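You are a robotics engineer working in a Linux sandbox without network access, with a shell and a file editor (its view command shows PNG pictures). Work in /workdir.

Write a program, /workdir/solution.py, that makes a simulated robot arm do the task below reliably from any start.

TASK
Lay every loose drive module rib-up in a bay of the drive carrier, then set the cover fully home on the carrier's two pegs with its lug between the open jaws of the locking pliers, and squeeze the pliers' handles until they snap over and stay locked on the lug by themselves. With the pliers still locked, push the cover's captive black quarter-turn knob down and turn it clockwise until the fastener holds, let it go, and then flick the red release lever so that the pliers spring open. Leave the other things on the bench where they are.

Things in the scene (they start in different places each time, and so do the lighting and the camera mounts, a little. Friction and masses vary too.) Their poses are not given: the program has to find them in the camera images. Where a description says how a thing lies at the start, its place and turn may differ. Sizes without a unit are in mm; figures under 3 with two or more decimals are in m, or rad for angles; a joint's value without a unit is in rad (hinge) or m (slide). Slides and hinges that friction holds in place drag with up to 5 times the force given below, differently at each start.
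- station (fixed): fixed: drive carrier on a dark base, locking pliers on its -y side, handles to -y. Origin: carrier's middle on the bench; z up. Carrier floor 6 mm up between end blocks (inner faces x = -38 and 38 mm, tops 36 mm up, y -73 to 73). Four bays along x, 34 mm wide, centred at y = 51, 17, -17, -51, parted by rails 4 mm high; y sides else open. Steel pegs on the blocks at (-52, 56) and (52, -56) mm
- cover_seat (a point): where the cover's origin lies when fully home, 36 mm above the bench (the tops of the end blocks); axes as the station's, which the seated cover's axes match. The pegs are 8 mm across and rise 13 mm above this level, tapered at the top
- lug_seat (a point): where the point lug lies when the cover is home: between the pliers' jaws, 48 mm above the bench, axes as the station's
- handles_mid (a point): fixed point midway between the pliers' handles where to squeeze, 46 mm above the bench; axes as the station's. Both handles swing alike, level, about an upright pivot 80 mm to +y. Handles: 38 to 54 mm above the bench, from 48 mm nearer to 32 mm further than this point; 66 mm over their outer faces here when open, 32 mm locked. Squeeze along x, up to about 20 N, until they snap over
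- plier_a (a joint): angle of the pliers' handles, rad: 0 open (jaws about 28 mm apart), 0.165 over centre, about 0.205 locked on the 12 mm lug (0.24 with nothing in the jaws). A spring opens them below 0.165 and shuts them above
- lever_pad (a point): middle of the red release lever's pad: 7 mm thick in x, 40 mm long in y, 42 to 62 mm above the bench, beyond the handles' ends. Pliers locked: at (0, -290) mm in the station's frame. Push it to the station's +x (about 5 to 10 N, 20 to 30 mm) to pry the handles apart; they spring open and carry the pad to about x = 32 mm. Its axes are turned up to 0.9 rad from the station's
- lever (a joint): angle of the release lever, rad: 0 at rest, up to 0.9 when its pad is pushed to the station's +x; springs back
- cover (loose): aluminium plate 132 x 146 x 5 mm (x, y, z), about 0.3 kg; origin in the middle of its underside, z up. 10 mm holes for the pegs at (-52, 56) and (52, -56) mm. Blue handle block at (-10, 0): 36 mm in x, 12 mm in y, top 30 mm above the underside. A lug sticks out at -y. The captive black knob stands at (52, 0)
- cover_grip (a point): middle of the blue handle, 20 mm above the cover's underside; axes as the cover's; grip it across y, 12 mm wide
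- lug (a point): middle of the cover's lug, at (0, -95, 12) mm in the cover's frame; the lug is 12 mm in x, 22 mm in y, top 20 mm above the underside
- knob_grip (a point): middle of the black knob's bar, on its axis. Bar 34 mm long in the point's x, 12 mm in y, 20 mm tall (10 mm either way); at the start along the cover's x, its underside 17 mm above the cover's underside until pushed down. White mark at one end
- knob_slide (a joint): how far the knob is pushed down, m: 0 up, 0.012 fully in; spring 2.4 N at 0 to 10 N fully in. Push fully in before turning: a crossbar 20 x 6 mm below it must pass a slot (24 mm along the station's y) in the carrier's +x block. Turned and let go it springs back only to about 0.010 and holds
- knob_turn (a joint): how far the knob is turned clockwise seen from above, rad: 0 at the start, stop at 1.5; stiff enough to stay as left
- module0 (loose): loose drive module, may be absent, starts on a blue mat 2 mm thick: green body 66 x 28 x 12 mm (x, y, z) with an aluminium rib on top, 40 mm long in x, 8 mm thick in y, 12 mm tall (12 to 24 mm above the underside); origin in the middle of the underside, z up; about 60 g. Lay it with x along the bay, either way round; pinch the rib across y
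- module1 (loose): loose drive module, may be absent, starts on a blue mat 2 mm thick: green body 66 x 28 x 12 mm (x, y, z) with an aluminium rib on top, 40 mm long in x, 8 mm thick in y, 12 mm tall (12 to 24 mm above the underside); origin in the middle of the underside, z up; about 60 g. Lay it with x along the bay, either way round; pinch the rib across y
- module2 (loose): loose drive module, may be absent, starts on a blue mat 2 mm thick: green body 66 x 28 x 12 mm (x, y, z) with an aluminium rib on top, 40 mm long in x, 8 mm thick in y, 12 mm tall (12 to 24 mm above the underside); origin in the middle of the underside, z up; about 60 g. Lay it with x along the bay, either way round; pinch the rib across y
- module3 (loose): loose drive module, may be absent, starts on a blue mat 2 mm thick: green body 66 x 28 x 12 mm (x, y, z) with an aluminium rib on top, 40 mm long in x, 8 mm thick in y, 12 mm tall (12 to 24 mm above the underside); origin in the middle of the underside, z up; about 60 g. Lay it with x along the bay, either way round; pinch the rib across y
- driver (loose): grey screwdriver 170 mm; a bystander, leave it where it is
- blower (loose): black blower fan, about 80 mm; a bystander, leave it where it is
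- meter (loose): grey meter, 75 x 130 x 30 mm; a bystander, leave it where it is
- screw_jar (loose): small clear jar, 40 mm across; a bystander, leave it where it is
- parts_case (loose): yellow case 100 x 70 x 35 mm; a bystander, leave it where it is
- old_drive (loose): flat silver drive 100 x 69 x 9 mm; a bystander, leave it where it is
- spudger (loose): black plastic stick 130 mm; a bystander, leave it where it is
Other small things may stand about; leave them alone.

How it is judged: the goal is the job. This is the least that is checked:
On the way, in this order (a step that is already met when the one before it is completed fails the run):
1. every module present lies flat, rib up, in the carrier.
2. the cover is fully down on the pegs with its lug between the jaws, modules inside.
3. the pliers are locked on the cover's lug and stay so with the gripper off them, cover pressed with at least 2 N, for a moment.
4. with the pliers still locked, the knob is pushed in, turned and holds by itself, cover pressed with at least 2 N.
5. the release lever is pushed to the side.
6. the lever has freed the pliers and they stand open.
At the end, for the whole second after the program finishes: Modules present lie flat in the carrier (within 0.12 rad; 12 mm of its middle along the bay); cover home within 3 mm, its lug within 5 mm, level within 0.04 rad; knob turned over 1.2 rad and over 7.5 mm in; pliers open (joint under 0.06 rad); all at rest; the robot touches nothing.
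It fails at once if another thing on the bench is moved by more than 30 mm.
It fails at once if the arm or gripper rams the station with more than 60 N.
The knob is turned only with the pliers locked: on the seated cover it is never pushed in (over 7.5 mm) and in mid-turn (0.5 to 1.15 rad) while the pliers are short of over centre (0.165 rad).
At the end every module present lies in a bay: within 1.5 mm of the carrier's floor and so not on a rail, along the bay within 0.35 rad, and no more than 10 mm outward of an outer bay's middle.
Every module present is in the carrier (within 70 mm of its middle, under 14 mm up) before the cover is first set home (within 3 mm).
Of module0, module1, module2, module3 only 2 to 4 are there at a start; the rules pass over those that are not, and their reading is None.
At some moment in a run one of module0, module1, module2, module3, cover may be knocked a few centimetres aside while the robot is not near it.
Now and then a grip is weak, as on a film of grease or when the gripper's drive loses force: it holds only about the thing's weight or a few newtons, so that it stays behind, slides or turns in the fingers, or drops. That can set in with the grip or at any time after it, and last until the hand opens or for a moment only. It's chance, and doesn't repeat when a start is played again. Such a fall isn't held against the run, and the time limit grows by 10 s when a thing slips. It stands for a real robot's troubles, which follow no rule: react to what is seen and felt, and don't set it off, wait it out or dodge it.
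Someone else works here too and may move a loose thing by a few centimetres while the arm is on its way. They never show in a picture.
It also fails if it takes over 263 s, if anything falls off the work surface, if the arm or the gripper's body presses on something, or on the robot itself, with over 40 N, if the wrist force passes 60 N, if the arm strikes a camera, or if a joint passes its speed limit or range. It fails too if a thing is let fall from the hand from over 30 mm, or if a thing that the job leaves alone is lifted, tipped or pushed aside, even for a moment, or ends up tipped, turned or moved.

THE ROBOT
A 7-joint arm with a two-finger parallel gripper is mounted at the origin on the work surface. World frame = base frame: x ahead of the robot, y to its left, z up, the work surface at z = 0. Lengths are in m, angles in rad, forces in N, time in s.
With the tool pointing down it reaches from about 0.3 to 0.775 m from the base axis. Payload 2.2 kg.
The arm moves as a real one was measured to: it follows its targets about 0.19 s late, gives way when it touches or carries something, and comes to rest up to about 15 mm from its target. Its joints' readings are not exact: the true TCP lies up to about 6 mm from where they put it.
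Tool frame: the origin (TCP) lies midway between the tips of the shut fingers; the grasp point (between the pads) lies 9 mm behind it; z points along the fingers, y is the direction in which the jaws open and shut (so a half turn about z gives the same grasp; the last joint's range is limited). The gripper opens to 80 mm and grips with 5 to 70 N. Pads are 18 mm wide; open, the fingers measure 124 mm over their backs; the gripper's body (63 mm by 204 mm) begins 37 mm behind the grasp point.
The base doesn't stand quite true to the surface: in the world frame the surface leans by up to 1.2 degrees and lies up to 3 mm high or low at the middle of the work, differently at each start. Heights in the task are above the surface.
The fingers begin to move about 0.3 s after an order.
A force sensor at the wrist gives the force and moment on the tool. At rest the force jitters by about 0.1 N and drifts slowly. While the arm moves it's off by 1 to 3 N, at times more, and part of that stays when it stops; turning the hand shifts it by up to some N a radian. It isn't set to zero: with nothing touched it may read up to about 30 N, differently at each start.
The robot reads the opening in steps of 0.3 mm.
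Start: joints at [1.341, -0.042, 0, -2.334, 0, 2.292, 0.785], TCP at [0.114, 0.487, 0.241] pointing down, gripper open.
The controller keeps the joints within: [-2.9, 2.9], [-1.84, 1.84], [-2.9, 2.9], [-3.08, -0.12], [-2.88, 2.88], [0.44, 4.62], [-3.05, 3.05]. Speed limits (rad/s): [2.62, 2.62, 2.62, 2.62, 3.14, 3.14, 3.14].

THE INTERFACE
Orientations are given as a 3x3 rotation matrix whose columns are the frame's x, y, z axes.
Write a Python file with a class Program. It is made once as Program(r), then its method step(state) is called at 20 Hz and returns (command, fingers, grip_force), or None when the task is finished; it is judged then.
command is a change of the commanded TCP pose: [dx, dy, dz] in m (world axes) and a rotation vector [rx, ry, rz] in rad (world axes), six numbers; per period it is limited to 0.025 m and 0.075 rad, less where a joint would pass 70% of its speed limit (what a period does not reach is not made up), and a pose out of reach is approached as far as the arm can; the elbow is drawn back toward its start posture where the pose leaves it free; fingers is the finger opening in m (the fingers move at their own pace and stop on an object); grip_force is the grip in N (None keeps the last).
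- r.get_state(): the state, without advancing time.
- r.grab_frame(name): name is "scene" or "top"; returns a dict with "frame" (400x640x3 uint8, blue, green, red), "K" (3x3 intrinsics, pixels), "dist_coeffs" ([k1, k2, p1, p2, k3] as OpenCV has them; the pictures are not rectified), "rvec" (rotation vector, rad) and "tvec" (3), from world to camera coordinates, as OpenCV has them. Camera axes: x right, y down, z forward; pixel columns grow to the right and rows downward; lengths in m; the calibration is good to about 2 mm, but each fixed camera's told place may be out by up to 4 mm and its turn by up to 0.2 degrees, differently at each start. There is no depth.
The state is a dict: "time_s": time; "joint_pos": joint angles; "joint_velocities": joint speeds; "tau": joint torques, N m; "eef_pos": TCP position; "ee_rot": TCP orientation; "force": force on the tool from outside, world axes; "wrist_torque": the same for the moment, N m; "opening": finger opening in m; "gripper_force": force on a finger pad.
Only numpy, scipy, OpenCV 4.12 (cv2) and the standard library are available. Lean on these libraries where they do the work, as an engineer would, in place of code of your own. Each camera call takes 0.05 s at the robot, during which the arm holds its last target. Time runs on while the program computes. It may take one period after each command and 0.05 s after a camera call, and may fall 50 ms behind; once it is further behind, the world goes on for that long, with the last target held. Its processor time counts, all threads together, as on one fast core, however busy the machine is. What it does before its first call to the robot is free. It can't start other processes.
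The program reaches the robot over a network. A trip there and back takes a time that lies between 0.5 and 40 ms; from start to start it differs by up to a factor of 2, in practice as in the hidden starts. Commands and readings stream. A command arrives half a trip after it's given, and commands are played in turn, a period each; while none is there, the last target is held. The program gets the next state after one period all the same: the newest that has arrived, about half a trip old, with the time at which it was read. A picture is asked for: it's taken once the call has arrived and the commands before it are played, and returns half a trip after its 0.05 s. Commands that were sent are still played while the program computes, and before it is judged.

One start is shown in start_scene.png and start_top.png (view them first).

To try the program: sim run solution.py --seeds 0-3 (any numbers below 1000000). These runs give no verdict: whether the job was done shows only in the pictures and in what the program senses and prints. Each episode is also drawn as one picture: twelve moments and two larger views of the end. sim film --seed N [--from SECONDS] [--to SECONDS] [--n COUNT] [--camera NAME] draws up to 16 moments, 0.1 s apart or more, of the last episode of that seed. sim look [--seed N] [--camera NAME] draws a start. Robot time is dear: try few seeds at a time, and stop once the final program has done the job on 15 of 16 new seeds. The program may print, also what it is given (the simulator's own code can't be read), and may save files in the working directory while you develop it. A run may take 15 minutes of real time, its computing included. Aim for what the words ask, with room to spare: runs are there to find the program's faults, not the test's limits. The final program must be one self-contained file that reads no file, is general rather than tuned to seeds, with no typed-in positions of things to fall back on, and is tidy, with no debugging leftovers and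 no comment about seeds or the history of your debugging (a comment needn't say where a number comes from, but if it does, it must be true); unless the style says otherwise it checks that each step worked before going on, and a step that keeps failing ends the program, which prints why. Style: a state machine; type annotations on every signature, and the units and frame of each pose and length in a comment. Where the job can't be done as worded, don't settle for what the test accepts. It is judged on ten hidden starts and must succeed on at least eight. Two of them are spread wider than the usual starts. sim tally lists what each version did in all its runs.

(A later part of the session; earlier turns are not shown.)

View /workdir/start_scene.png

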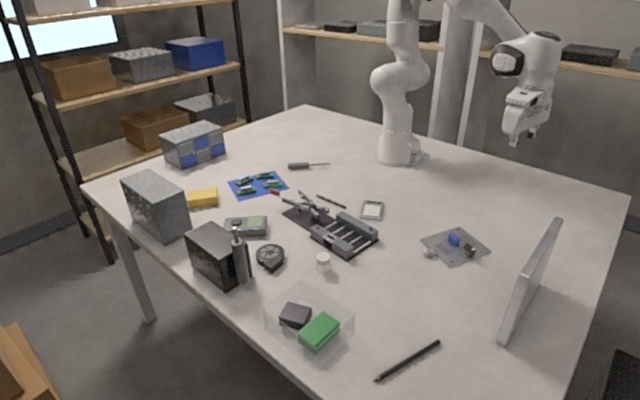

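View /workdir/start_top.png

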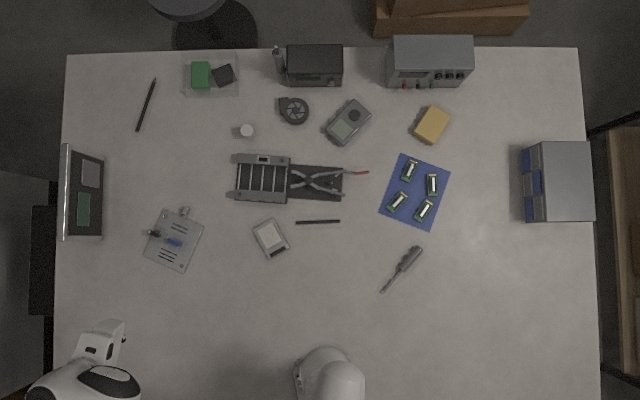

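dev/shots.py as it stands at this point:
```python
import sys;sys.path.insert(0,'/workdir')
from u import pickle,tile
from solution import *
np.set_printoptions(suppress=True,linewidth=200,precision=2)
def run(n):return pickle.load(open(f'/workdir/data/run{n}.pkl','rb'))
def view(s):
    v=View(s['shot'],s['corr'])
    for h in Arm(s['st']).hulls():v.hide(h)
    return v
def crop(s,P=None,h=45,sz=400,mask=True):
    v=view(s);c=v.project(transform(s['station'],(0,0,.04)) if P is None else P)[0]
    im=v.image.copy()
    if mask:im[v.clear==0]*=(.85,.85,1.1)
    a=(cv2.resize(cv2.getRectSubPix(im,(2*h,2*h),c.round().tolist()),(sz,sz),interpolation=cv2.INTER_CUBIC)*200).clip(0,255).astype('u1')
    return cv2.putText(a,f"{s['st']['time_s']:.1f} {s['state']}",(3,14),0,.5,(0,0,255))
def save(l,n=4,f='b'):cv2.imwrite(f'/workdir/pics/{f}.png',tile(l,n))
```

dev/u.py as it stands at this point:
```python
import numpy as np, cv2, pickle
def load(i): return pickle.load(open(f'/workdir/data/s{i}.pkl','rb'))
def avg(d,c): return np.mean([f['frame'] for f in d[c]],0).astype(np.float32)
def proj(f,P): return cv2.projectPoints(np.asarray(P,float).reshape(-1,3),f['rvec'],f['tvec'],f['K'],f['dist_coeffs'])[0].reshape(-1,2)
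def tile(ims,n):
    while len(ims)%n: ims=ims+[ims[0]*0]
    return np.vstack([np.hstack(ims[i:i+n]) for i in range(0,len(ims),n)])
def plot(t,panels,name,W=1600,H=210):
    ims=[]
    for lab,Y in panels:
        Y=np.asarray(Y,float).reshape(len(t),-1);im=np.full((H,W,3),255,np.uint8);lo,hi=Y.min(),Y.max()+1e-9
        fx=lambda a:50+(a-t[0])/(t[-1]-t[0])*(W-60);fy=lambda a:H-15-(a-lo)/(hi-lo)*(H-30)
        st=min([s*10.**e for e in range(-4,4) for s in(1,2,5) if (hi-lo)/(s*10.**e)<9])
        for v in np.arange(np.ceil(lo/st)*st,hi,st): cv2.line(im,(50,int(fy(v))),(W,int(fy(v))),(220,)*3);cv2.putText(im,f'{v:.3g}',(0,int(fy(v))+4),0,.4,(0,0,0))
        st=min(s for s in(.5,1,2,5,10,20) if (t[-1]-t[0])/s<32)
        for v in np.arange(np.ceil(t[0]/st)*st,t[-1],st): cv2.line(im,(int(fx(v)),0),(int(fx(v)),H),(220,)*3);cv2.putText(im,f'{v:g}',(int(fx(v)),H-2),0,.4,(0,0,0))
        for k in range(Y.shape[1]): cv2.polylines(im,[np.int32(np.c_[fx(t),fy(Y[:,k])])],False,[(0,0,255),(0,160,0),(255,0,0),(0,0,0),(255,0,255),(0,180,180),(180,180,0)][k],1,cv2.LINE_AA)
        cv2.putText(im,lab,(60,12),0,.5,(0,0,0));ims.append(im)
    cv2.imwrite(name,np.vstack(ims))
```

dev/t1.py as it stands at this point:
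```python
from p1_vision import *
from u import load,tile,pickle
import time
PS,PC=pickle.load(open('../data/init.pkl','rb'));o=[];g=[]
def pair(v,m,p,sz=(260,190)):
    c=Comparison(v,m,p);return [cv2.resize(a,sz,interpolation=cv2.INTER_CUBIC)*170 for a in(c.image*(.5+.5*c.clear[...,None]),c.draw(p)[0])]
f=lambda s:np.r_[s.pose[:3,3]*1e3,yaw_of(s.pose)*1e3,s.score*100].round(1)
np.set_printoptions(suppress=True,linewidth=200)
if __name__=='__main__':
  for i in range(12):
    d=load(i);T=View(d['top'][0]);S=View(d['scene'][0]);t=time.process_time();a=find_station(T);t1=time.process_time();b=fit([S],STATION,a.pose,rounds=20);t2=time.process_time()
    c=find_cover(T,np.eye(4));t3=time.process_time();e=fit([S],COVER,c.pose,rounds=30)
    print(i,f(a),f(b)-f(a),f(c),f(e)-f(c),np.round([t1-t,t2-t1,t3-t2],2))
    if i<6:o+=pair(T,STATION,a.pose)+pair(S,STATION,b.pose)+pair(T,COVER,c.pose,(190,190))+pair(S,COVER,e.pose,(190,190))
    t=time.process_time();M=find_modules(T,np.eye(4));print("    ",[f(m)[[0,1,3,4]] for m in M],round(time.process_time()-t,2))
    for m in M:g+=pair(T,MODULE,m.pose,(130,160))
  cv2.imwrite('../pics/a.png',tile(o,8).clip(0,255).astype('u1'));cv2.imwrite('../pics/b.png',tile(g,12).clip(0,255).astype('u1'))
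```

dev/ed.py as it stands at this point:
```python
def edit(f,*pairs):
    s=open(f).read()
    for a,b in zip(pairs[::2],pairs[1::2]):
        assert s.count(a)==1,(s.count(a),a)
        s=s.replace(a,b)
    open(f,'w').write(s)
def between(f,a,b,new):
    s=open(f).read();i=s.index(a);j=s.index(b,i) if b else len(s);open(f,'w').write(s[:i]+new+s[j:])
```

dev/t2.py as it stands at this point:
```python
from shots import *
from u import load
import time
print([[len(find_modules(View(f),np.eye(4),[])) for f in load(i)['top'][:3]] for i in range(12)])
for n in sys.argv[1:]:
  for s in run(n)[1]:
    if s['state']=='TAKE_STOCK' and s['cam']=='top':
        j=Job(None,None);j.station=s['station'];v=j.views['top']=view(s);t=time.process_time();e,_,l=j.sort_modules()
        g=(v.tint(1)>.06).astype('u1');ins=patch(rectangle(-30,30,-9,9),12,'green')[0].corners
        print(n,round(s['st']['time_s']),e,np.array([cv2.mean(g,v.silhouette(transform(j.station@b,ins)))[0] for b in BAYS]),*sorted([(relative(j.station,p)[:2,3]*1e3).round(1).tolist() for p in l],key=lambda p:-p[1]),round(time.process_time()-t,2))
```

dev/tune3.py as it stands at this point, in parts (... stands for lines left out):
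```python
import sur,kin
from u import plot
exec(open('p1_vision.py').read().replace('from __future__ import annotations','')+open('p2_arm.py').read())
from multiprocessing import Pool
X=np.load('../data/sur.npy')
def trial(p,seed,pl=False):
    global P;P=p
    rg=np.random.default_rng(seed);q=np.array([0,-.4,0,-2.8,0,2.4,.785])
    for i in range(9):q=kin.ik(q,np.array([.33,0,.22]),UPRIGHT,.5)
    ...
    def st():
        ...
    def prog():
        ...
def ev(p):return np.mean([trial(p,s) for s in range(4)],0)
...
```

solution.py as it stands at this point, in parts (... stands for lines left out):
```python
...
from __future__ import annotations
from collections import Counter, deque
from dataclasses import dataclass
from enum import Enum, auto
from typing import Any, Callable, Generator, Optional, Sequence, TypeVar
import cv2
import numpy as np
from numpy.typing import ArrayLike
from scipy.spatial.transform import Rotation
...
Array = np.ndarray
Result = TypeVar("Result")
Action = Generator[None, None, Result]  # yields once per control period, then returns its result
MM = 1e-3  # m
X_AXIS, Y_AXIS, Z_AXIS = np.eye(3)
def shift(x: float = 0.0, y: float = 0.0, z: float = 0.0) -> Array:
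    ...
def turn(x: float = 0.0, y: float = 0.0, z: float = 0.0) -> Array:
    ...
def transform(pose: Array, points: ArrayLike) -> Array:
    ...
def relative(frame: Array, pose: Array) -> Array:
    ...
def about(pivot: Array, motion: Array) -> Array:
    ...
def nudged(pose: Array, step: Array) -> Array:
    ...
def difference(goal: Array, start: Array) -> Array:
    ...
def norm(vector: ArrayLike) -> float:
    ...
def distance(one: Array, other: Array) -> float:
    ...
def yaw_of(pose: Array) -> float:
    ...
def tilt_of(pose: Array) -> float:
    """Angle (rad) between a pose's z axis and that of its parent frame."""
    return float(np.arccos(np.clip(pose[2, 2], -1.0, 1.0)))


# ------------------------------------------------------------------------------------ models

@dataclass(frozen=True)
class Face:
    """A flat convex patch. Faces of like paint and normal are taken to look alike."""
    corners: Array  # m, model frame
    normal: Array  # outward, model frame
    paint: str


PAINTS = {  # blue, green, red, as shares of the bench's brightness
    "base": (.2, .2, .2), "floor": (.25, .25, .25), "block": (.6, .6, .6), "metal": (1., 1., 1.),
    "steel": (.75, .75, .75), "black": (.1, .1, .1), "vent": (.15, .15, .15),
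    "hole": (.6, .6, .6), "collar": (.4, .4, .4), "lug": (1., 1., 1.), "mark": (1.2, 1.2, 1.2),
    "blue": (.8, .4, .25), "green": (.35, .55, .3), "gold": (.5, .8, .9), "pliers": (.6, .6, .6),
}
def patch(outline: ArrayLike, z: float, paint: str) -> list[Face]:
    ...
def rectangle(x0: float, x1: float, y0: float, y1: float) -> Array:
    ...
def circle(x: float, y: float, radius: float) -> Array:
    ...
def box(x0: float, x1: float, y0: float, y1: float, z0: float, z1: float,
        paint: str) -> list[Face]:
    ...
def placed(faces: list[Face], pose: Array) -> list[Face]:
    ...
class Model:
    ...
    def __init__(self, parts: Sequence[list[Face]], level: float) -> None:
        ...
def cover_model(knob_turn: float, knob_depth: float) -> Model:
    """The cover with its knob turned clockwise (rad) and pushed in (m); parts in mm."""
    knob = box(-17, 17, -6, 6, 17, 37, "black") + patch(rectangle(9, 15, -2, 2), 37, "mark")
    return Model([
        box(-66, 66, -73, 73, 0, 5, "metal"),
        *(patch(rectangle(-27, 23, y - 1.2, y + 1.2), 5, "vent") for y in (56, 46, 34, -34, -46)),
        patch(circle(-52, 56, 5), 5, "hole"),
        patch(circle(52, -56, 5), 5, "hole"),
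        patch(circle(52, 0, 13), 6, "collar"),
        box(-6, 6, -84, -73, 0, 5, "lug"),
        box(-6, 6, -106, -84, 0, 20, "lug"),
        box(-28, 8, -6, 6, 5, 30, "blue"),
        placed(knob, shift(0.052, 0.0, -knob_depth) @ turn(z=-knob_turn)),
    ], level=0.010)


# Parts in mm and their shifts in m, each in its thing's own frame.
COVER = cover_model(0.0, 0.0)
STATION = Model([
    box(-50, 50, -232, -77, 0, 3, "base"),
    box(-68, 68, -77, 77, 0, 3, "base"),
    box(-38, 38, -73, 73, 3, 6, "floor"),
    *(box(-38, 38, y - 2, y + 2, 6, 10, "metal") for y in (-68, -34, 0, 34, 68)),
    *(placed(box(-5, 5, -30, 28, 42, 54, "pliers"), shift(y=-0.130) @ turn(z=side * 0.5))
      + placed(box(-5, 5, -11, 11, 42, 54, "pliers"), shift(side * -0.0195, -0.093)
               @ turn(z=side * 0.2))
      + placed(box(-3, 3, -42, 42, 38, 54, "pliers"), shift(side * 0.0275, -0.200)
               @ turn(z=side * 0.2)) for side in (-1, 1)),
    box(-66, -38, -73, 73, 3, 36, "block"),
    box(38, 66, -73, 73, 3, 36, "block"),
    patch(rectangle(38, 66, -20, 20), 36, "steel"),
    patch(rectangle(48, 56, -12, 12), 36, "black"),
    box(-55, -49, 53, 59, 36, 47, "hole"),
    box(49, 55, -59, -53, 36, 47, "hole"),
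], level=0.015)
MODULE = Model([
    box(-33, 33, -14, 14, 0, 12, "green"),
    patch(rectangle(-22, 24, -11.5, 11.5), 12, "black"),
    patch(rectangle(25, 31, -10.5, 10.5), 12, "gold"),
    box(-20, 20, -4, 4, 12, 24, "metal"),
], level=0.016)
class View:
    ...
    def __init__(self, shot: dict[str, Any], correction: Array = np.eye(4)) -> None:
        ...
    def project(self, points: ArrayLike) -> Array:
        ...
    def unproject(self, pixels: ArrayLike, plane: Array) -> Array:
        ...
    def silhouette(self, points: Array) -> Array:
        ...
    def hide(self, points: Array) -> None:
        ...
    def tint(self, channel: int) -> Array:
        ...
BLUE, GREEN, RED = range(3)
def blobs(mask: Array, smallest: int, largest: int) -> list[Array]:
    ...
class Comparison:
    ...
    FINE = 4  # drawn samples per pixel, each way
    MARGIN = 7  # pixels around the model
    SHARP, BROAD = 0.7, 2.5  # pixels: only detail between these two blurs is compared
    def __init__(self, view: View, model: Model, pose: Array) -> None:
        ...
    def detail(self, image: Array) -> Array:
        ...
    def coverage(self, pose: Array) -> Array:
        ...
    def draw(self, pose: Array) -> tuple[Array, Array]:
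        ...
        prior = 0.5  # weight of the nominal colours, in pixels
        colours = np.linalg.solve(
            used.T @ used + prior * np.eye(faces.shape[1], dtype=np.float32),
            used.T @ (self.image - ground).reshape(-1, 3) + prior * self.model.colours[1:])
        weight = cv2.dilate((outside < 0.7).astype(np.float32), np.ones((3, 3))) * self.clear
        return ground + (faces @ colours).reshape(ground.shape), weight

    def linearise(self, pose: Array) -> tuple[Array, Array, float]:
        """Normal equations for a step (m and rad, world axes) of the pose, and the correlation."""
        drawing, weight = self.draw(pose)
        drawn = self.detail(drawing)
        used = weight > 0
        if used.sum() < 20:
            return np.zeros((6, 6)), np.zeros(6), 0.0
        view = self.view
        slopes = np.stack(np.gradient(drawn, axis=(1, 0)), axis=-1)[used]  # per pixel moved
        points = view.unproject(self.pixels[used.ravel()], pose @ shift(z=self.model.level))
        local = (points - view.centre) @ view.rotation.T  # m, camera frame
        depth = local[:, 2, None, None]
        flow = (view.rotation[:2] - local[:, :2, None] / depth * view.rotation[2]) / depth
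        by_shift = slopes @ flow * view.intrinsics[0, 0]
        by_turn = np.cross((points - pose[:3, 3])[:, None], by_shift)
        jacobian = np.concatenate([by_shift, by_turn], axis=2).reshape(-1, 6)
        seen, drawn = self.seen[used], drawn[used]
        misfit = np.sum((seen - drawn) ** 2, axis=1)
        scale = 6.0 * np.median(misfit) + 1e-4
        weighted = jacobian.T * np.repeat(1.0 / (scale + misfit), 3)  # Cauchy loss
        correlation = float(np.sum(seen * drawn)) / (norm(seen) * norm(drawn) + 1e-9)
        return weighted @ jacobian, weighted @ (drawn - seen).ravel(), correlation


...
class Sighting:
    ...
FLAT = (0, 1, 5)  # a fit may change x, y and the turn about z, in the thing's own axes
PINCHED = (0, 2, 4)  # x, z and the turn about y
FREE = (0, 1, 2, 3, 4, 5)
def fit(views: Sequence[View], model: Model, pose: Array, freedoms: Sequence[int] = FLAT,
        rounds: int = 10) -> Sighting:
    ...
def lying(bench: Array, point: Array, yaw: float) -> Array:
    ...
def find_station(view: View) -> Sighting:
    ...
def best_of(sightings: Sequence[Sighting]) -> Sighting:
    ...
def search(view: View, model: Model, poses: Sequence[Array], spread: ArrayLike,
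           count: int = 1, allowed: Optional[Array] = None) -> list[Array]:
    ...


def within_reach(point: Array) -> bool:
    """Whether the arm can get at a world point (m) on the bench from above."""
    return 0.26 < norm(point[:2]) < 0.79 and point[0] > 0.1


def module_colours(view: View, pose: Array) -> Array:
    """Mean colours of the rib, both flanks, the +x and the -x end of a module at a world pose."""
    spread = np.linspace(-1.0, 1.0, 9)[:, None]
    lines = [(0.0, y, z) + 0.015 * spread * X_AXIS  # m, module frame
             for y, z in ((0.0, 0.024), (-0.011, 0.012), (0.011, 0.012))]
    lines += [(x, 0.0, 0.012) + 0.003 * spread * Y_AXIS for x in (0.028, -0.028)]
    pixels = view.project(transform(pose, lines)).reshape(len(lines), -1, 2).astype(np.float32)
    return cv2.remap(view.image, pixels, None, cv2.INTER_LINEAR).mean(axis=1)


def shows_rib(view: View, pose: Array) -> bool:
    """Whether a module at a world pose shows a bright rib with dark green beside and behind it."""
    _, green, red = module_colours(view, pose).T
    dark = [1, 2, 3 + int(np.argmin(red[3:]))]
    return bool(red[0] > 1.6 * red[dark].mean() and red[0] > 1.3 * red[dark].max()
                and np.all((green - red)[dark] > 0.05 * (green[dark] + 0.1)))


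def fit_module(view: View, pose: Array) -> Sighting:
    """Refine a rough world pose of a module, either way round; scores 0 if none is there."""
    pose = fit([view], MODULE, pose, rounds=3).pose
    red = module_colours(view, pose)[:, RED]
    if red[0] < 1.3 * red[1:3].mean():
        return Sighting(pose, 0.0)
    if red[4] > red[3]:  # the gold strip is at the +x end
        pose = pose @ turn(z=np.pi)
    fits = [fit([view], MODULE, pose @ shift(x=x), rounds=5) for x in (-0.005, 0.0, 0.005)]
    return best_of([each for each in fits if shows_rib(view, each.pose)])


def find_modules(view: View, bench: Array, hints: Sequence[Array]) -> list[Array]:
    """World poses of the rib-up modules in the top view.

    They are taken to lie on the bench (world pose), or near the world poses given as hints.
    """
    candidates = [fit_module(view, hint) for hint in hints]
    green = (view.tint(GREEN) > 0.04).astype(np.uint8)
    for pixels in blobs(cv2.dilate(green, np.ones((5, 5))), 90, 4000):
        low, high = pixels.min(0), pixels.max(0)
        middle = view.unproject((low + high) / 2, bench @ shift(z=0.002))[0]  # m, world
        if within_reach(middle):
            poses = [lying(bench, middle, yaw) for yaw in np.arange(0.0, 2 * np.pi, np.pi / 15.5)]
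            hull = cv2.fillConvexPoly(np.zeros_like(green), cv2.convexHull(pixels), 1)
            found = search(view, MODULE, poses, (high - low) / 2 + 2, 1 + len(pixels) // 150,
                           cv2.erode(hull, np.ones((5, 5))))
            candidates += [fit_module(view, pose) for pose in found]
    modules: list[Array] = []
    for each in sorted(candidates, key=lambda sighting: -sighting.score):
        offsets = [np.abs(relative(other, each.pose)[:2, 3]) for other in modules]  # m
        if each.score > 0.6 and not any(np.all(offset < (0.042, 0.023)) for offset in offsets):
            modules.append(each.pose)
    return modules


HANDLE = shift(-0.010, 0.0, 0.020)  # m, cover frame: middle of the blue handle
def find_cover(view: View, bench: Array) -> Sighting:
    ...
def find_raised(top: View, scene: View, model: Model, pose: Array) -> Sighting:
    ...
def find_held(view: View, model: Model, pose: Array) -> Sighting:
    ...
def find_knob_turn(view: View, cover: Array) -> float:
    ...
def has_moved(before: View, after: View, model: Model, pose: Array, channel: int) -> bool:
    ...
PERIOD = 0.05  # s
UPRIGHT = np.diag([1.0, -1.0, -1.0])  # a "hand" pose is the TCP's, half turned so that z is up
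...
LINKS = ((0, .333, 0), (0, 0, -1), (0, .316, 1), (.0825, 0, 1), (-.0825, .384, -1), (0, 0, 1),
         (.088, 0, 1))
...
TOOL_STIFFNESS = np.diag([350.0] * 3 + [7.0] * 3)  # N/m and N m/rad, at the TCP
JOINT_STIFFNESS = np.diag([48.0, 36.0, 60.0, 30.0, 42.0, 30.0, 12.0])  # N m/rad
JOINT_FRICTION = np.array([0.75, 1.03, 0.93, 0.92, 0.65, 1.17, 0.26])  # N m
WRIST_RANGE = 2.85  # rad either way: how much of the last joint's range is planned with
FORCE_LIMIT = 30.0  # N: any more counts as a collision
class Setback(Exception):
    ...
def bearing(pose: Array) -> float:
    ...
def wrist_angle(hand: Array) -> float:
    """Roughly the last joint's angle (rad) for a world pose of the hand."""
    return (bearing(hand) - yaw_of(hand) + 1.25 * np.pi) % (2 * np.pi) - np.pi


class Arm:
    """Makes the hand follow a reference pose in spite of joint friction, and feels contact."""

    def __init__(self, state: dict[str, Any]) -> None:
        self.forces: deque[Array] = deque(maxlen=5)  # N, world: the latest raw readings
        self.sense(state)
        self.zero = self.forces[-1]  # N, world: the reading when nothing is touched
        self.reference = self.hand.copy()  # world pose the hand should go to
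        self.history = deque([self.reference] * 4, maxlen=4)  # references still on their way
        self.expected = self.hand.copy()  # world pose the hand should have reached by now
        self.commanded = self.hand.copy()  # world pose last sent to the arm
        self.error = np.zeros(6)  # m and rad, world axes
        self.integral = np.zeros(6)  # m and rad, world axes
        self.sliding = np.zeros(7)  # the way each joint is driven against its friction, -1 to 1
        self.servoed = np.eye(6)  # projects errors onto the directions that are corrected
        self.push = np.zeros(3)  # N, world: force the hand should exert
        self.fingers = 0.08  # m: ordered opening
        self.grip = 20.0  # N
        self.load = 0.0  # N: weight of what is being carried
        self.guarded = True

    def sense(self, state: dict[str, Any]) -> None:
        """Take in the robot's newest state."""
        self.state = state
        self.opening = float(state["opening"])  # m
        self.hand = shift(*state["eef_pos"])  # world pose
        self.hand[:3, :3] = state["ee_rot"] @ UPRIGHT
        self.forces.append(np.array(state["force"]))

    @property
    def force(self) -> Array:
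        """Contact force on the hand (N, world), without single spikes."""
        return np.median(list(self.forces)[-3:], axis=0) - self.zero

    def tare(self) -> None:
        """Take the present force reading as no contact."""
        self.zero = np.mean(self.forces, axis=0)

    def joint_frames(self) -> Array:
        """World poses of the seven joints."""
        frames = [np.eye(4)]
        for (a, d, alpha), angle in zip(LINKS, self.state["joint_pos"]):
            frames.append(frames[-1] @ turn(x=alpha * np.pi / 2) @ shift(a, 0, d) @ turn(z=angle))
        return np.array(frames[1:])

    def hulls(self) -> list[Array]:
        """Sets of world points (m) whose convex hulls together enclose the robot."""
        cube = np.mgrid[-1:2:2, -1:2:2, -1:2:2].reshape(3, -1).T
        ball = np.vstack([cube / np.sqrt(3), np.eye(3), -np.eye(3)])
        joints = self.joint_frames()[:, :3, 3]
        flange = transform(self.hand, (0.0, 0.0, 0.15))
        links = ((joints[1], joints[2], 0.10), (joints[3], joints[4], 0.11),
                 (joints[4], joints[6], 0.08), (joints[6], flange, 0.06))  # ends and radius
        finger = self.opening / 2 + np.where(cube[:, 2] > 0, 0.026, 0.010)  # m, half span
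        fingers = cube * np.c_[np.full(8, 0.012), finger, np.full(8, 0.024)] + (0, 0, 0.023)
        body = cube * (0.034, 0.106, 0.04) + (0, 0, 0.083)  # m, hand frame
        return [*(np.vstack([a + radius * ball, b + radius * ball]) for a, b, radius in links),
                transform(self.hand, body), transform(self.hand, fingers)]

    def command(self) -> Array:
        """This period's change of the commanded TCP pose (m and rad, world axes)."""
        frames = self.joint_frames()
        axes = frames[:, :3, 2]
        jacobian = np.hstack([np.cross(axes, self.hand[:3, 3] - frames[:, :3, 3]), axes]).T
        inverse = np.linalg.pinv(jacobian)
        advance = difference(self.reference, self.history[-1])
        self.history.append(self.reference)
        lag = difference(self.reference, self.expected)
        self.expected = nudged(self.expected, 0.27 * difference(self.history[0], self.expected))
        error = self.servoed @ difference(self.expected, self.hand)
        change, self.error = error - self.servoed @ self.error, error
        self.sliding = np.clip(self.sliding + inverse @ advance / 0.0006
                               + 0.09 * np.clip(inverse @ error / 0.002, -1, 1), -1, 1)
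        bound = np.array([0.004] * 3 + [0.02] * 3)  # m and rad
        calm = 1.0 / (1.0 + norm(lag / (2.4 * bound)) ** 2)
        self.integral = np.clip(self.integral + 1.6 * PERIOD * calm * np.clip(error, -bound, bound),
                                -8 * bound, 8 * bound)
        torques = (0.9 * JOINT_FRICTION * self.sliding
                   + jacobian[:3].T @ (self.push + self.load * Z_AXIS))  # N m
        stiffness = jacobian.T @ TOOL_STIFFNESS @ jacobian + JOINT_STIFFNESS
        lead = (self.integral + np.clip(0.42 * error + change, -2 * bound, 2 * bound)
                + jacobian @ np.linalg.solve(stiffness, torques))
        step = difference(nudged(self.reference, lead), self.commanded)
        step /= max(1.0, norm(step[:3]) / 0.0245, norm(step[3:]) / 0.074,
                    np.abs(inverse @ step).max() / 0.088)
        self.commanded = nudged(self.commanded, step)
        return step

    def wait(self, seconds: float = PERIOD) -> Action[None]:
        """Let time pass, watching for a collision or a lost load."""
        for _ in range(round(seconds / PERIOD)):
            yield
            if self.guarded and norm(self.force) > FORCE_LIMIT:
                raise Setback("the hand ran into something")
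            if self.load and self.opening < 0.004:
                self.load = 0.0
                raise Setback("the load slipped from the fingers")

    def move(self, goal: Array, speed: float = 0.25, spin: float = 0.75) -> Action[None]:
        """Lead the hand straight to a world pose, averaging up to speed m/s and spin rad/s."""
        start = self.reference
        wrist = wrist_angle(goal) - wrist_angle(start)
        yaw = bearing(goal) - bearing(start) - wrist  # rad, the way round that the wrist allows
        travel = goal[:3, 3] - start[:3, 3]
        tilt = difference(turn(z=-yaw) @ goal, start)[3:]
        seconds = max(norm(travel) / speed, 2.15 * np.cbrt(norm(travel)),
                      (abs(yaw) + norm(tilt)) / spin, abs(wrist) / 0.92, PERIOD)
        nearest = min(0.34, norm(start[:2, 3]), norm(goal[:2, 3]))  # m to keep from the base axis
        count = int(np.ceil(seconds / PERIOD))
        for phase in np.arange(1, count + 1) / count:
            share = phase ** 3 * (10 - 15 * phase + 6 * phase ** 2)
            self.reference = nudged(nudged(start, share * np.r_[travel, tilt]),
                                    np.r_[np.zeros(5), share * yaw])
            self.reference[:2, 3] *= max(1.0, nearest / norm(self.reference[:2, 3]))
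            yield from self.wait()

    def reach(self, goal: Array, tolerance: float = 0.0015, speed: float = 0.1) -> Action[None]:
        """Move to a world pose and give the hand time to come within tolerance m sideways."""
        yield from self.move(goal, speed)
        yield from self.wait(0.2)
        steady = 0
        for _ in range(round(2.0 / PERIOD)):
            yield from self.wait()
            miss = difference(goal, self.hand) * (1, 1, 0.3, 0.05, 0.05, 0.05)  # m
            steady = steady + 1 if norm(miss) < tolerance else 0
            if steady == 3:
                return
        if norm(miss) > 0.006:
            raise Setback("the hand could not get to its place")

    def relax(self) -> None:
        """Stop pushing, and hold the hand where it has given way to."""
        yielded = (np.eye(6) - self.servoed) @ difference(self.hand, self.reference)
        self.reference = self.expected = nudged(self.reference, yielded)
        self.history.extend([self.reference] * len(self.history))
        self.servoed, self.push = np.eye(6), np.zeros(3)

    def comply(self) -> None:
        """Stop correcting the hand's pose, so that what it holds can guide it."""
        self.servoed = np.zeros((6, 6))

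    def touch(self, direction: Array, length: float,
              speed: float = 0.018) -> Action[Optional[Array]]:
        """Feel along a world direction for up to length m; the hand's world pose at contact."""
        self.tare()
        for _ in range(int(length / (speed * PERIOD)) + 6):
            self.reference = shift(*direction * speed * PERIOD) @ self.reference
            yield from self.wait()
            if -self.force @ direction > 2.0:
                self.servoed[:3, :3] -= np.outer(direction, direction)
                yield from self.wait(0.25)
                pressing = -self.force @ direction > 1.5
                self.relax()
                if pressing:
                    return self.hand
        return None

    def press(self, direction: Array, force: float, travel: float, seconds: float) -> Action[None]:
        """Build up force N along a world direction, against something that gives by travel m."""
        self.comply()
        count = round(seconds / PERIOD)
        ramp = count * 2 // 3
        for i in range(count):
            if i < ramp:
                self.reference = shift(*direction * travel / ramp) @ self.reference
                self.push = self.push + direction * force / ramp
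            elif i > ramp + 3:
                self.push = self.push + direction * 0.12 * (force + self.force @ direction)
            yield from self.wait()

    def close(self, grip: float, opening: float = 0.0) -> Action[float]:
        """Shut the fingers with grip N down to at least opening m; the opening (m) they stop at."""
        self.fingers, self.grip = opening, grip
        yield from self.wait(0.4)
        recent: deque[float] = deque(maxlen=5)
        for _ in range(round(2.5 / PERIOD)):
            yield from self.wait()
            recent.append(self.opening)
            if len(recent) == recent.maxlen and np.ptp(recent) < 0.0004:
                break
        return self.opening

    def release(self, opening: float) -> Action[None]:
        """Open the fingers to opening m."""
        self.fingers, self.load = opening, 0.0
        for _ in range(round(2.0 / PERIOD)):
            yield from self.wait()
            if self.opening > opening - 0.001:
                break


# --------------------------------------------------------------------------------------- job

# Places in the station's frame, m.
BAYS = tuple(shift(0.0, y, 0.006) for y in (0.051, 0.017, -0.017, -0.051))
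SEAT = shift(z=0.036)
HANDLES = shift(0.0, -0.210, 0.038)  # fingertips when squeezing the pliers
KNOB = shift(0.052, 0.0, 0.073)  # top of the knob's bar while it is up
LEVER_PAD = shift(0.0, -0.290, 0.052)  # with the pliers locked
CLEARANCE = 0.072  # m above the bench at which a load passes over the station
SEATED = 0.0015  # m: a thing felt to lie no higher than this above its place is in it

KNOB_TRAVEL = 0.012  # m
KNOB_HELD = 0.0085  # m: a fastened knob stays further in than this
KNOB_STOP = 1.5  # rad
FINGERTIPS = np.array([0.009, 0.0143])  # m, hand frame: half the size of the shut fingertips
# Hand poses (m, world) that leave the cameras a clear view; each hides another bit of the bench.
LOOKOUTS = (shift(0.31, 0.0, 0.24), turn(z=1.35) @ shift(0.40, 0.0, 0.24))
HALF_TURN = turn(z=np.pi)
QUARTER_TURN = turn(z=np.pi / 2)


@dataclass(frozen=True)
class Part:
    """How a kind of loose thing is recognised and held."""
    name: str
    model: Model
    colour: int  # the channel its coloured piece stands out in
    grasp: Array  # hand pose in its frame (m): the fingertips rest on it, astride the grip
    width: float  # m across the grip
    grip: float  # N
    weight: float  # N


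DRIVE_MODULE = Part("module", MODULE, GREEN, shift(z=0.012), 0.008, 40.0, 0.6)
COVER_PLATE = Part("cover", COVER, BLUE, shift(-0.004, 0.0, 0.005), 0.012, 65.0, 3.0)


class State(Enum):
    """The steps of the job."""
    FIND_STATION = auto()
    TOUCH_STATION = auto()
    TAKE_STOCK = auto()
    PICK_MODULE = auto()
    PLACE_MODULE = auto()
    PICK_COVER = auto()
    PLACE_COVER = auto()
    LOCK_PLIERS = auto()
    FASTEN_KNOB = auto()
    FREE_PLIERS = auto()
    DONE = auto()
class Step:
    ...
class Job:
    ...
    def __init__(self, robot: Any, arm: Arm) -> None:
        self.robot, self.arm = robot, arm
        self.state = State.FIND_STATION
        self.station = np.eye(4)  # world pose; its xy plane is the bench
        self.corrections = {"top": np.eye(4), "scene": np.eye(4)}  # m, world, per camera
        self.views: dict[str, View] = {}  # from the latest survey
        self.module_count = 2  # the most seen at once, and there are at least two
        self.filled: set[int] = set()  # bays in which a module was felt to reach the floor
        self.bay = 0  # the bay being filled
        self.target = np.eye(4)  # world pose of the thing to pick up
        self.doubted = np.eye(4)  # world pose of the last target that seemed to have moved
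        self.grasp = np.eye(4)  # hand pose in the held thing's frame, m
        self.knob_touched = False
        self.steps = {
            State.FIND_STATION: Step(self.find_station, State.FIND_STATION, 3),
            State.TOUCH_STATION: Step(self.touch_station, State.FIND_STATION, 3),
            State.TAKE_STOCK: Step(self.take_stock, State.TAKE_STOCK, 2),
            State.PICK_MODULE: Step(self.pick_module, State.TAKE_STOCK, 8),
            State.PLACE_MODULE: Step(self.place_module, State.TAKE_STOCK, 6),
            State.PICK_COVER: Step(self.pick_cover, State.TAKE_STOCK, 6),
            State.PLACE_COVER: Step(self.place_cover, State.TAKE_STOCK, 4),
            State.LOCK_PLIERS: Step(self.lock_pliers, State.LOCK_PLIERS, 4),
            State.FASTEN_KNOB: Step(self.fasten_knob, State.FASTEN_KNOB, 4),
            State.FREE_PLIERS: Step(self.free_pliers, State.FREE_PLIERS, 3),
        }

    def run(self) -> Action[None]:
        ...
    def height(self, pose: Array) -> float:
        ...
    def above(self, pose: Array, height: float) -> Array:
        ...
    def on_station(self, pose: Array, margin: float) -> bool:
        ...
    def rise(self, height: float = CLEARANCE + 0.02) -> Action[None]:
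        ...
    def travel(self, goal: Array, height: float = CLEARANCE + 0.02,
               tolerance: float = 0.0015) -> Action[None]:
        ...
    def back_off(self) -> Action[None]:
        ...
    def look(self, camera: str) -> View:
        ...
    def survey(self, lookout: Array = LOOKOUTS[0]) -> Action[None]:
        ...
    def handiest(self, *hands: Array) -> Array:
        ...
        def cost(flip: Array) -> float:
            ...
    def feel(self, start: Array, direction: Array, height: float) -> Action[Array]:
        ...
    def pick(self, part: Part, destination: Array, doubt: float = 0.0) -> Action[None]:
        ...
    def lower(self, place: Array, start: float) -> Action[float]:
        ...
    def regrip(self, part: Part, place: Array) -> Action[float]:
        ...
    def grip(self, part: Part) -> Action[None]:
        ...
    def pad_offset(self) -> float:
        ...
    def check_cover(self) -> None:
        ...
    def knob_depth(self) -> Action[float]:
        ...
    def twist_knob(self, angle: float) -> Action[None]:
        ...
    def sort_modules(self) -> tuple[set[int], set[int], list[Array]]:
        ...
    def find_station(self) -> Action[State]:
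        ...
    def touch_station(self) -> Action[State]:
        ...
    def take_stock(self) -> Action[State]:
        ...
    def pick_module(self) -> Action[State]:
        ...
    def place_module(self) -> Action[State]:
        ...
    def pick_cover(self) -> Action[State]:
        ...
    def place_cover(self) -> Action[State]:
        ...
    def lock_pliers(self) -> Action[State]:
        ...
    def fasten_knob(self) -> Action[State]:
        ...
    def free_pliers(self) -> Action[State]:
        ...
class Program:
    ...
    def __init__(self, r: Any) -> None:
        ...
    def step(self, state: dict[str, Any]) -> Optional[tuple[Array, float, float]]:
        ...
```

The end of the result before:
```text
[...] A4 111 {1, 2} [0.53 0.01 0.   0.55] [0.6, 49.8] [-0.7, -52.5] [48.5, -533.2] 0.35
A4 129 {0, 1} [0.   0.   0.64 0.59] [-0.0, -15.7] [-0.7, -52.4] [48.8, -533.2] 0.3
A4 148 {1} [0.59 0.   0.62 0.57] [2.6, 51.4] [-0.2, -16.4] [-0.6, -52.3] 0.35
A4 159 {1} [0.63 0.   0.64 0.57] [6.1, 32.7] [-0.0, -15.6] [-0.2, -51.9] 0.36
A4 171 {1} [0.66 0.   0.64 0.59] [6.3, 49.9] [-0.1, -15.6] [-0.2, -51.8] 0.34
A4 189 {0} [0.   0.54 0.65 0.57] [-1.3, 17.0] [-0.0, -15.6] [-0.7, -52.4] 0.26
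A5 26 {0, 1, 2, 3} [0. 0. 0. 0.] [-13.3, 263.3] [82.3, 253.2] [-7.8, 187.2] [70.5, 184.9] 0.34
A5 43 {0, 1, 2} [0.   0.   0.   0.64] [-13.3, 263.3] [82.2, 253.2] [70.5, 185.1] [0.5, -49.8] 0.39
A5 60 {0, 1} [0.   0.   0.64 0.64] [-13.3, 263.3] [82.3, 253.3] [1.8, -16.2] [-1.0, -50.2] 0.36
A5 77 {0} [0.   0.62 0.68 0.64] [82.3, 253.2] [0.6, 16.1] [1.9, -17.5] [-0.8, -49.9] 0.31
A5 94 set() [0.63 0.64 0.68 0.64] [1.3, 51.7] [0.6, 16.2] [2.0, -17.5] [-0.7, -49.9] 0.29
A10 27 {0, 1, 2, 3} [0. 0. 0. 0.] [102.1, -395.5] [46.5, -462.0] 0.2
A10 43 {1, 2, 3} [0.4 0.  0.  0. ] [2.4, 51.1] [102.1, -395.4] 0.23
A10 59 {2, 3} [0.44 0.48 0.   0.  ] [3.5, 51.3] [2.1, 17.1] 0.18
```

```bash
cd /workdir/dev; cat > t3.py <<'E'
from shots import *
import solution
from u import load
from t1 import pair
def like(v,p):
    c=Comparison(v,MODULE,p);sh=c.coverage(p);m=sh[...,0]<.3
    A=np.array([[.33,.33,.33],[0,2,-2],[-2,2,0]]).T
    a=np.sqrt(np.minimum(c.image[m],1.2))@A;b=np.sqrt((sh@MODULE.colours)[m])@A;a[:,0]-=a[:,0].mean();b[:,0]-=b[:,0].mean()
    return (a*b).sum()/norm(a)/norm(b)
fm=solution.fit_module;o=[]
def f2(v,p):
    r=fm(v,p)
    if r.score:print('  ',relative(B,r.pose)[:2,3]*1e3,round(r.score,2),round(like(v,r.pose),2),module_colours(v,r.pose).ravel());o.extend(pair(v,MODULE,r.pose,(130,160)))
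    else:print('   no',relative(B,p)[:2,3]*1e3,round(like(v,p),2))
    return r
solution.fit_module=f2
B=np.eye(4);find_modules(View(load(2)['top'][2]),B,[])
for n,t in(('A4',44),('A4',159),('A10',59)):
  for s in run(n)[1]:
    if s['cam']=='top' and round(s['st']['time_s'])==t:B=s['station'];print(n);find_modules(view(s),B,[B@BAYS[0]])
save([a.clip(0,255).astype('u1') for a in o],12)
E
python3 t3.py
```

View /workdir/pics/b.png

```text
   no [778.07 -68.09] 0.28
   no [759.61 -53.57] 0.26
   no [738.64 -59.63] 0.25
   [ 562.7  -399.36] 0.86 0.66 [0.74 0.74 0.7  0.24 0.21 0.15 0.29 0.31 0.21 0.59 0.6  0.61 0.45 0.55 0.38]
   [ 551.62 -380.44] 0.52 0.02 [0.58 0.63 0.52 0.33 0.35 0.24 0.44 0.36 0.26 0.46 0.46 0.42 0.6  0.34 0.26]
   [ 522.39 -459.85] 0.91 0.57 [0.71 0.72 0.67 0.25 0.21 0.16 0.29 0.32 0.22 0.55 0.57 0.56 0.48 0.57 0.39]
   [ 514.99 -455.95] 0.69 0.36 [0.63 0.65 0.59 0.32 0.27 0.21 0.23 0.29 0.18 0.53 0.57 0.53 0.38 0.31 0.18]
   [ 478.73 -356.57] 0.93 0.62 [0.77 0.77 0.73 0.27 0.23 0.18 0.3  0.32 0.23 0.58 0.61 0.6  0.47 0.56 0.39]
   [ 462.4  -346.77] 0.64 0.13 [0.61 0.64 0.55 0.36 0.3  0.22 0.34 0.38 0.26 0.61 0.62 0.57 0.56 0.33 0.26]
   no [ 442.99 -427.3 ] 0.62
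   no [ 422.76 -424.06] 0.13
A4
   [ 1.6 50.8] 0.8 0.75 [0.96 0.96 0.91 0.34 0.41 0.32 0.21 0.25 0.22 0.48 0.58 0.55 0.29 0.39 0.27]
   no [ 237.15 -215.98] 0.24
   no [ 266.01 -226.79] 0.26
   no [ 245.39 -253.2 ] 0.29
   [ 1.88 52.35] 0.79 0.77 [0.96 0.96 0.91 0.3  0.37 0.28 0.26 0.29 0.26 0.47 0.57 0.54 0.3  0.39 0.27]
   [ 5.73 35.54] 0.84 0.51 [0.43 0.5  0.41 0.22 0.22 0.21 0.25 0.32 0.25 0.38 0.42 0.39 0.32 0.38 0.31]
   [13.28 54.62] 0.54 0.51 [0.72 0.75 0.7  0.29 0.37 0.3  0.42 0.45 0.41 0.44 0.45 0.44 0.34 0.4  0.32]
   no [22.2  34.24] 0.44
   [  47.45 -536.13] 0.92 0.62 [1.23 1.23 1.16 0.38 0.35 0.27 0.45 0.46 0.35 0.82 0.91 0.89 0.66 0.74 0.53]
   [  47.31 -536.2 ] 0.92 0.62 [1.23 1.23 1.15 0.4  0.36 0.28 0.44 0.46 0.34 0.82 0.91 0.89 0.66 0.74 0.53]
   [ -42.87 -519.44] 0.95 0.64 [1.22 1.22 1.15 0.42 0.38 0.3  0.46 0.48 0.36 0.76 0.86 0.82 0.66 0.73 0.53]
   [ -41.82 -519.1 ] 0.9 0.54 [1.22 1.22 1.15 0.46 0.48 0.36 0.41 0.37 0.3  0.65 0.74 0.53 0.73 0.82 0.78]
A4
   [ 4.6  48.65] 0.82 0.74 [0.94 0.95 0.89 0.37 0.43 0.35 0.21 0.25 0.22 0.4  0.5  0.49 0.37 0.47 0.34]
   no [ 249.06 -214.34] 0.28
   no [ 225.27 -217.62] 0.39
   no [ 266.01 -226.79] 0.27
   [ 4.98 49.59] 0.82 0.74 [0.94 0.95 0.89 0.36 0.43 0.35 0.21 0.25 0.22 0.4  0.5  0.49 0.37 0.47 0.34]
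   [ 6.12 32.73] 0.83 0.5 [0.53 0.58 0.5  0.21 0.28 0.21 0.25 0.26 0.24 0.29 0.34 0.28 0.43 0.46 0.43]
   [-2.47 32.51] 0.82 0.48 [0.53 0.58 0.5  0.25 0.26 0.24 0.22 0.29 0.21 0.48 0.51 0.47 0.23 0.25 0.22]
   [ 5.5  49.58] 0.83 0.63 [0.93 0.95 0.89 0.21 0.25 0.22 0.36 0.43 0.35 0.37 0.48 0.34 0.4  0.49 0.48]
   [ -0.17 -51.79] 0.92 0.8 [0.82 0.83 0.78 0.25 0.3  0.24 0.23 0.28 0.23 0.46 0.55 0.53 0.29 0.38 0.27]
   [ -0.02 -15.57] 0.83 0.8 [0.84 0.85 0.8  0.26 0.33 0.25 0.26 0.3  0.26 0.46 0.56 0.54 0.29 0.38 0.27]
   no [-11.85 -68.97] 0.47
   no [  8.58 -68.77] 0.42
   [ -0.18 -51.85] 0.92 0.8 [0.82 0.83 0.78 0.25 0.31 0.25 0.23 0.28 0.23 0.46 0.55 0.53 0.29 0.38 0.27]
   no [ 20.52 -49.39] 0.35
   no [ 34.82 -67.69] 0.3
A10
   [ 2.27 50.91] 0.81 0.83 [0.99 0.99 0.94 0.41 0.47 0.4  0.46 0.5  0.44 0.7  0.79 0.79 0.52 0.62 0.49]
   no [287.15 -96.46] 0.19
   no [ 307.14 -111.49] 0.21
   no [ 266.09 -116.76] 0.22
   [ 2.32 17.41] 0.82 0.83 [0.99 0.99 0.93 0.39 0.43 0.38 0.45 0.5  0.43 0.77 0.86 0.86 0.53 0.62 0.49]
   [ 2.48 51.33] 0.81 0.83 [0.99 0.99 0.94 0.41 0.47 0.4  0.45 0.49 0.44 0.7  0.79 0.79 0.53 0.62 0.49]
   no [-11.05   1.71] 0.43
   [ 4.57 17.3 ] 0.75 0.8 [0.99 0.99 0.93 0.39 0.44 0.38 0.44 0.49 0.42 0.67 0.77 0.78 0.53 0.63 0.5 ]
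   [ 3.54 51.34] 0.81 0.68 [0.99 0.99 0.94 0.45 0.49 0.44 0.41 0.46 0.4  0.54 0.64 0.5  0.68 0.78 0.78]
```

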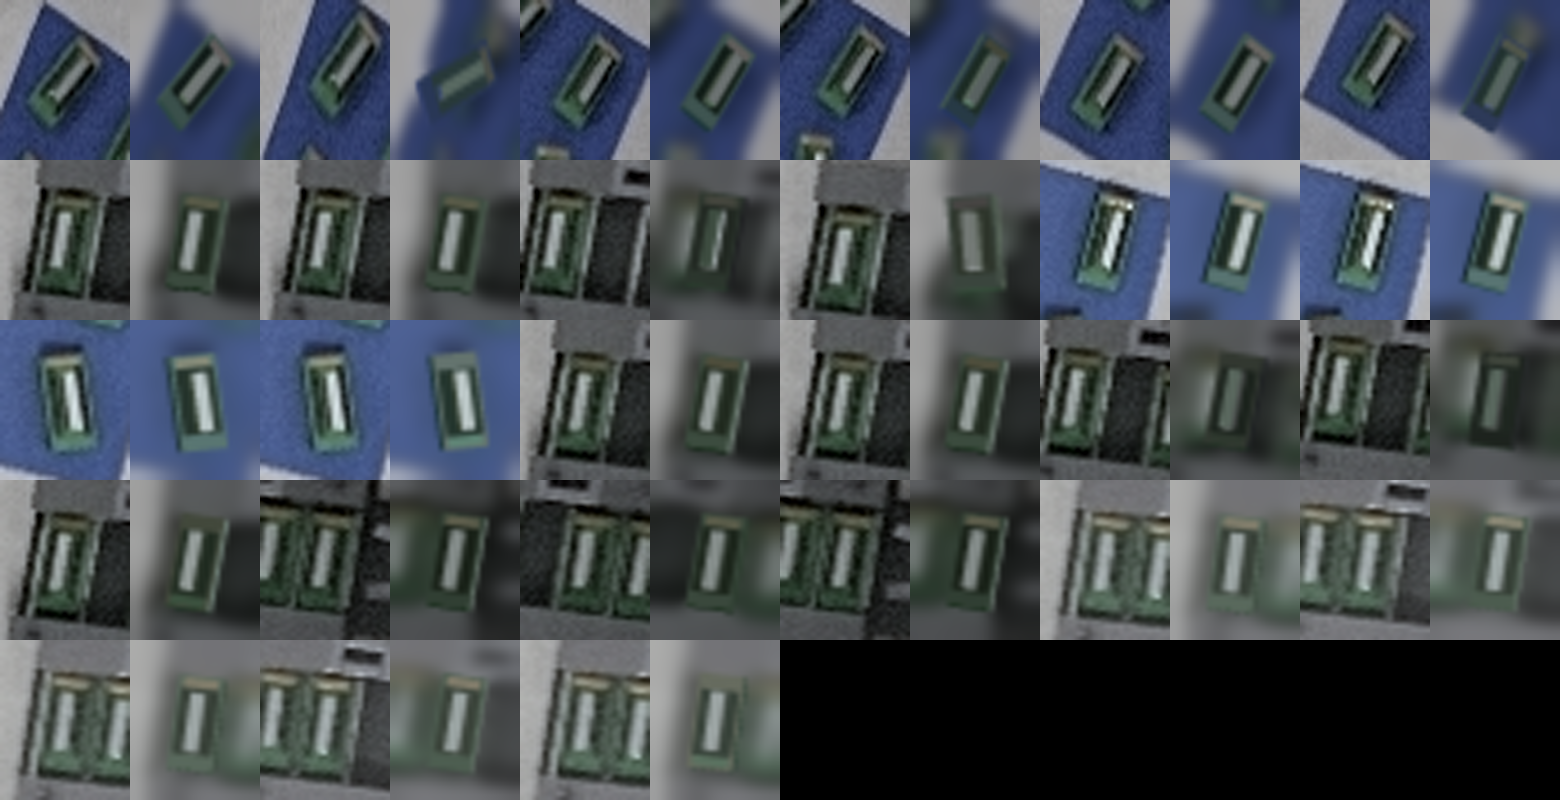

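```bash
cd /workdir/dev; python3 - <<'E'
from ed import *
f='p1_vision.py'
edit(f,'"green": (.35, .55, .3), "gold": (.5, .8, .9), "pliers": (.6, .6, .6),','"green": (.38, .54, .34), "chip": (.18, .24, .17),\n    "gold": (.58, .7, .7), "pliers": (.6, .6, .6),',
'11.5), 12, "black")','11.5), 12, "chip")',
'''    def linearise(''','''    def likeness(self, pose: Array) -> float:
        """Correlation, inside its outline, with the model at a world pose in nominal colours."""
        shares = self.coverage(pose)
        inside = (shares[..., 0] < 0.15) & (self.clear > 0)
        if inside.sum() < 20:
            return 0.0
        opponents = np.array([(1, 1, 1), (0, 6, -6), (-3, 3, 0)]).T  # brightness and two hues
        seen, drawn = (np.sqrt(np.minimum(image[inside], 1.2)) @ opponents
                       for image in (self.image, shares @ self.model.colours))
        for values in (seen, drawn):
            values[:, 0] -= values[:, 0].mean()
        return float(np.sum(seen * drawn)) / (norm(seen) * norm(drawn) + 1e-9)

    def linearise(''','each.score > 0.6 and not any','each.score > 0.62 and not any')
between(f,'def module_colours','def find_modules','''def fit_module(view: View, pose: Array) -> Sighting:
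    """Refine a rough world pose of a module, either way round, and score it by its likeness."""
    def scored(start: Array, rounds: int) -> Sighting:
        fitted = fit([view], MODULE, start, rounds=rounds).pose
        return Sighting(fitted, Comparison(view, MODULE, fitted).likeness(fitted))

    first = best_of([scored(pose, 0), scored(pose, 3)])
    if first.score < 0.4:
        return first
    second = best_of([scored(first.pose @ shift(x=x) @ turn(z=yaw), 0)
                      for x in np.arange(-0.008, 0.009, 0.002) for yaw in (0.0, np.pi)])  # m, rad
    third = scored(second.pose, 6)
    return third if third.score > second.score - 0.02 else second


''')
E
cat p1_vision.py p2_arm.py p3_job.py > ../solution.py; cat > t3.py <<'E'
from shots import *
import solution
from u import load
fm=solution.fit_module;C=[]
def f2(v,p):C.append(fm(v,p));return C[-1]
solution.fit_module=f2
def go(v,B,h):
    C.clear();M=find_modules(v,B,h)
    t=[c.score for c in C if any(c.pose is m for m in M)];fl=[c.score for c in C if all(distance(c.pose,m)>.022 for m in M)]
    return f'{len(M)}:{min(t):.2f}/{max(fl,default=0):.2f}'
print(*[go(View(f),np.eye(4),[]) for i in range(12) for f in load(i)['top'][:3]])
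for n in sys.argv[1:]:print(n,*[go(view(s),s['station'],[s['station']@b for b in BAYS]) for s in run(n)[1] if s['state']=='TAKE_STOCK' and s['cam']=='top'])
E
export OMP_NUM_THREADS=1; python3 t3.py A2 A3 A4 A5 A10; python3 t2.py A2 A4 A10 | cut -d']' -f2-
```

```text
4:0.80/0.49 4:0.78/0.51 4:0.79/0.49 3:0.78/0.45 3:0.79/0.39 3:0.76/0.44 4:0.76/0.45 4:0.77/0.39 4:0.75/0.39 3:0.75/0.49 3:0.76/0.51 3:0.76/0.48 3:0.79/0.47 3:0.79/0.46 3:0.80/0.46 4:0.67/0.48 4:0.67/0.48 4:0.67/0.48 3:0.82/0.53 3:0.81/0.53 3:0.81/0.51 2:0.78/0.46 2:0.77/0.49 2:0.78/0.39 3:0.79/0.53 3:0.79/0.49 3:0.80/0.54 3:0.67/0.44 3:0.67/0.50 3:0.67/0.50 2:0.82/0.36 2:0.82/0.37 2:0.83/0.36 4:0.81/0.37 4:0.82/0.39 4:0.82/0.38
A2 4:0.75/0.48 4:0.75/0.49 4:0.77/0.40 3:0.77/0.45 2:0.80/0.46 2:0.78/0.45 2:0.80/0.45 2:0.73/0.45 2:0.73/0.48 2:0.79/0.46 2:0.74/0.44 2:0.74/0.44 2:0.80/0.45 2:0.73/0.45
A3 3:0.75/0.51 3:0.75/0.49 3:0.76/0.49 3:0.86/0.44 3:0.86/0.50
A4 3:0.79/0.53 3:0.79/0.45 3:0.79/0.49 3:0.79/0.49 3:0.79/0.42 3:0.78/0.53 3:0.78/0.50 3:0.78/0.52 3:0.83/0.51 3:0.85/0.53 3:0.80/0.53 3:0.87/0.53
A5 4:0.65/0.47 4:0.66/0.47 4:0.68/0.48 4:0.69/0.48 4:0.84/0.60
A10 2:0.79/0.48 2:0.79/0.47 2:0.90/0.49
, [3, 3, 3], [4, 4, 4], [3, 3, 3], [3, 3, 3], [4, 4, 4], [3, 3, 3], [2, 2, 2], [3, 3, 3], [3, 3, 3], [2, 2, 2], [4, 4, 4]]
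 [35.2, -471.6] [124.5, -504.0] [6.7, -547.4] [91.4, -569.8] 0.45
 [1.0, 51.0] [124.5, -504.0] [7.5, -547.0] [91.5, -569.7] 0.45
 [1.4, 51.8] [-3.6, 18.2] [7.6, -548.1] [91.4, -569.6] 0.41
 [1.3, 51.8] [-2.3, 19.3] [91.4, -569.7] 0.36
 [1.4, 51.8] [-4.0, 23.8] 0.26
 [1.6, 51.8] [-3.9, 23.8] 0.25
 [1.5, 51.9] [-3.9, 23.8] 0.27
 [1.2, 51.4] [-3.6, 23.6] 0.25
 [1.2, 51.4] [-3.6, 23.6] 0.33
 [1.6, 51.8] [-4.0, 23.8] 0.29
 [1.3, 51.5] [-3.6, 23.5] 0.27
 [1.3, 51.5] [-3.6, 23.5] 0.27
 [1.5, 51.8] [-3.9, 23.8] 0.26
 [1.3, 51.4] [-3.6, 23.5] 0.31
 [50.8, -458.8] [-42.9, -519.4] [47.5, -536.2] 0.37
 [2.1, 52.1] [-42.9, -519.5] [47.5, -536.2] 0.43
 [4.1, 51.7] [-42.9, -519.4] [47.5, -536.2] 0.44
 [-0.3, -51.8] [-42.9, -519.4] [47.6, -536.2] 0.42
 [-0.5, 52.2] [-0.3, -51.9] [47.5, -536.2] 0.46
 [-0.6, 52.3] [-0.2, -51.8] [48.7, -533.1] 0.53
 [0.3, 50.2] [-0.3, -51.9] [48.8, -533.2] 0.46
 [-0.0, -15.6] [-0.3, -51.8] [48.9, -533.1] 0.4
 [2.6, 51.5] [0.2, -15.7] [-0.1, -51.7] 0.48
 [3.8, 50.4] [-0.0, -15.5] [-0.2, -51.8] 0.5
 [5.7, 49.9] [-0.1, -15.5] [-0.2, -51.7] 0.5
 [-1.7, 16.3] [-0.0, -15.6] [-0.3, -51.7] 0.4
 [102.1, -395.5] [46.5, -462.0] 0.29
 [2.4, 51.0] [102.1, -395.4] 0.33
 [2.5, 51.3] [2.3, 17.4] 0.26
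```

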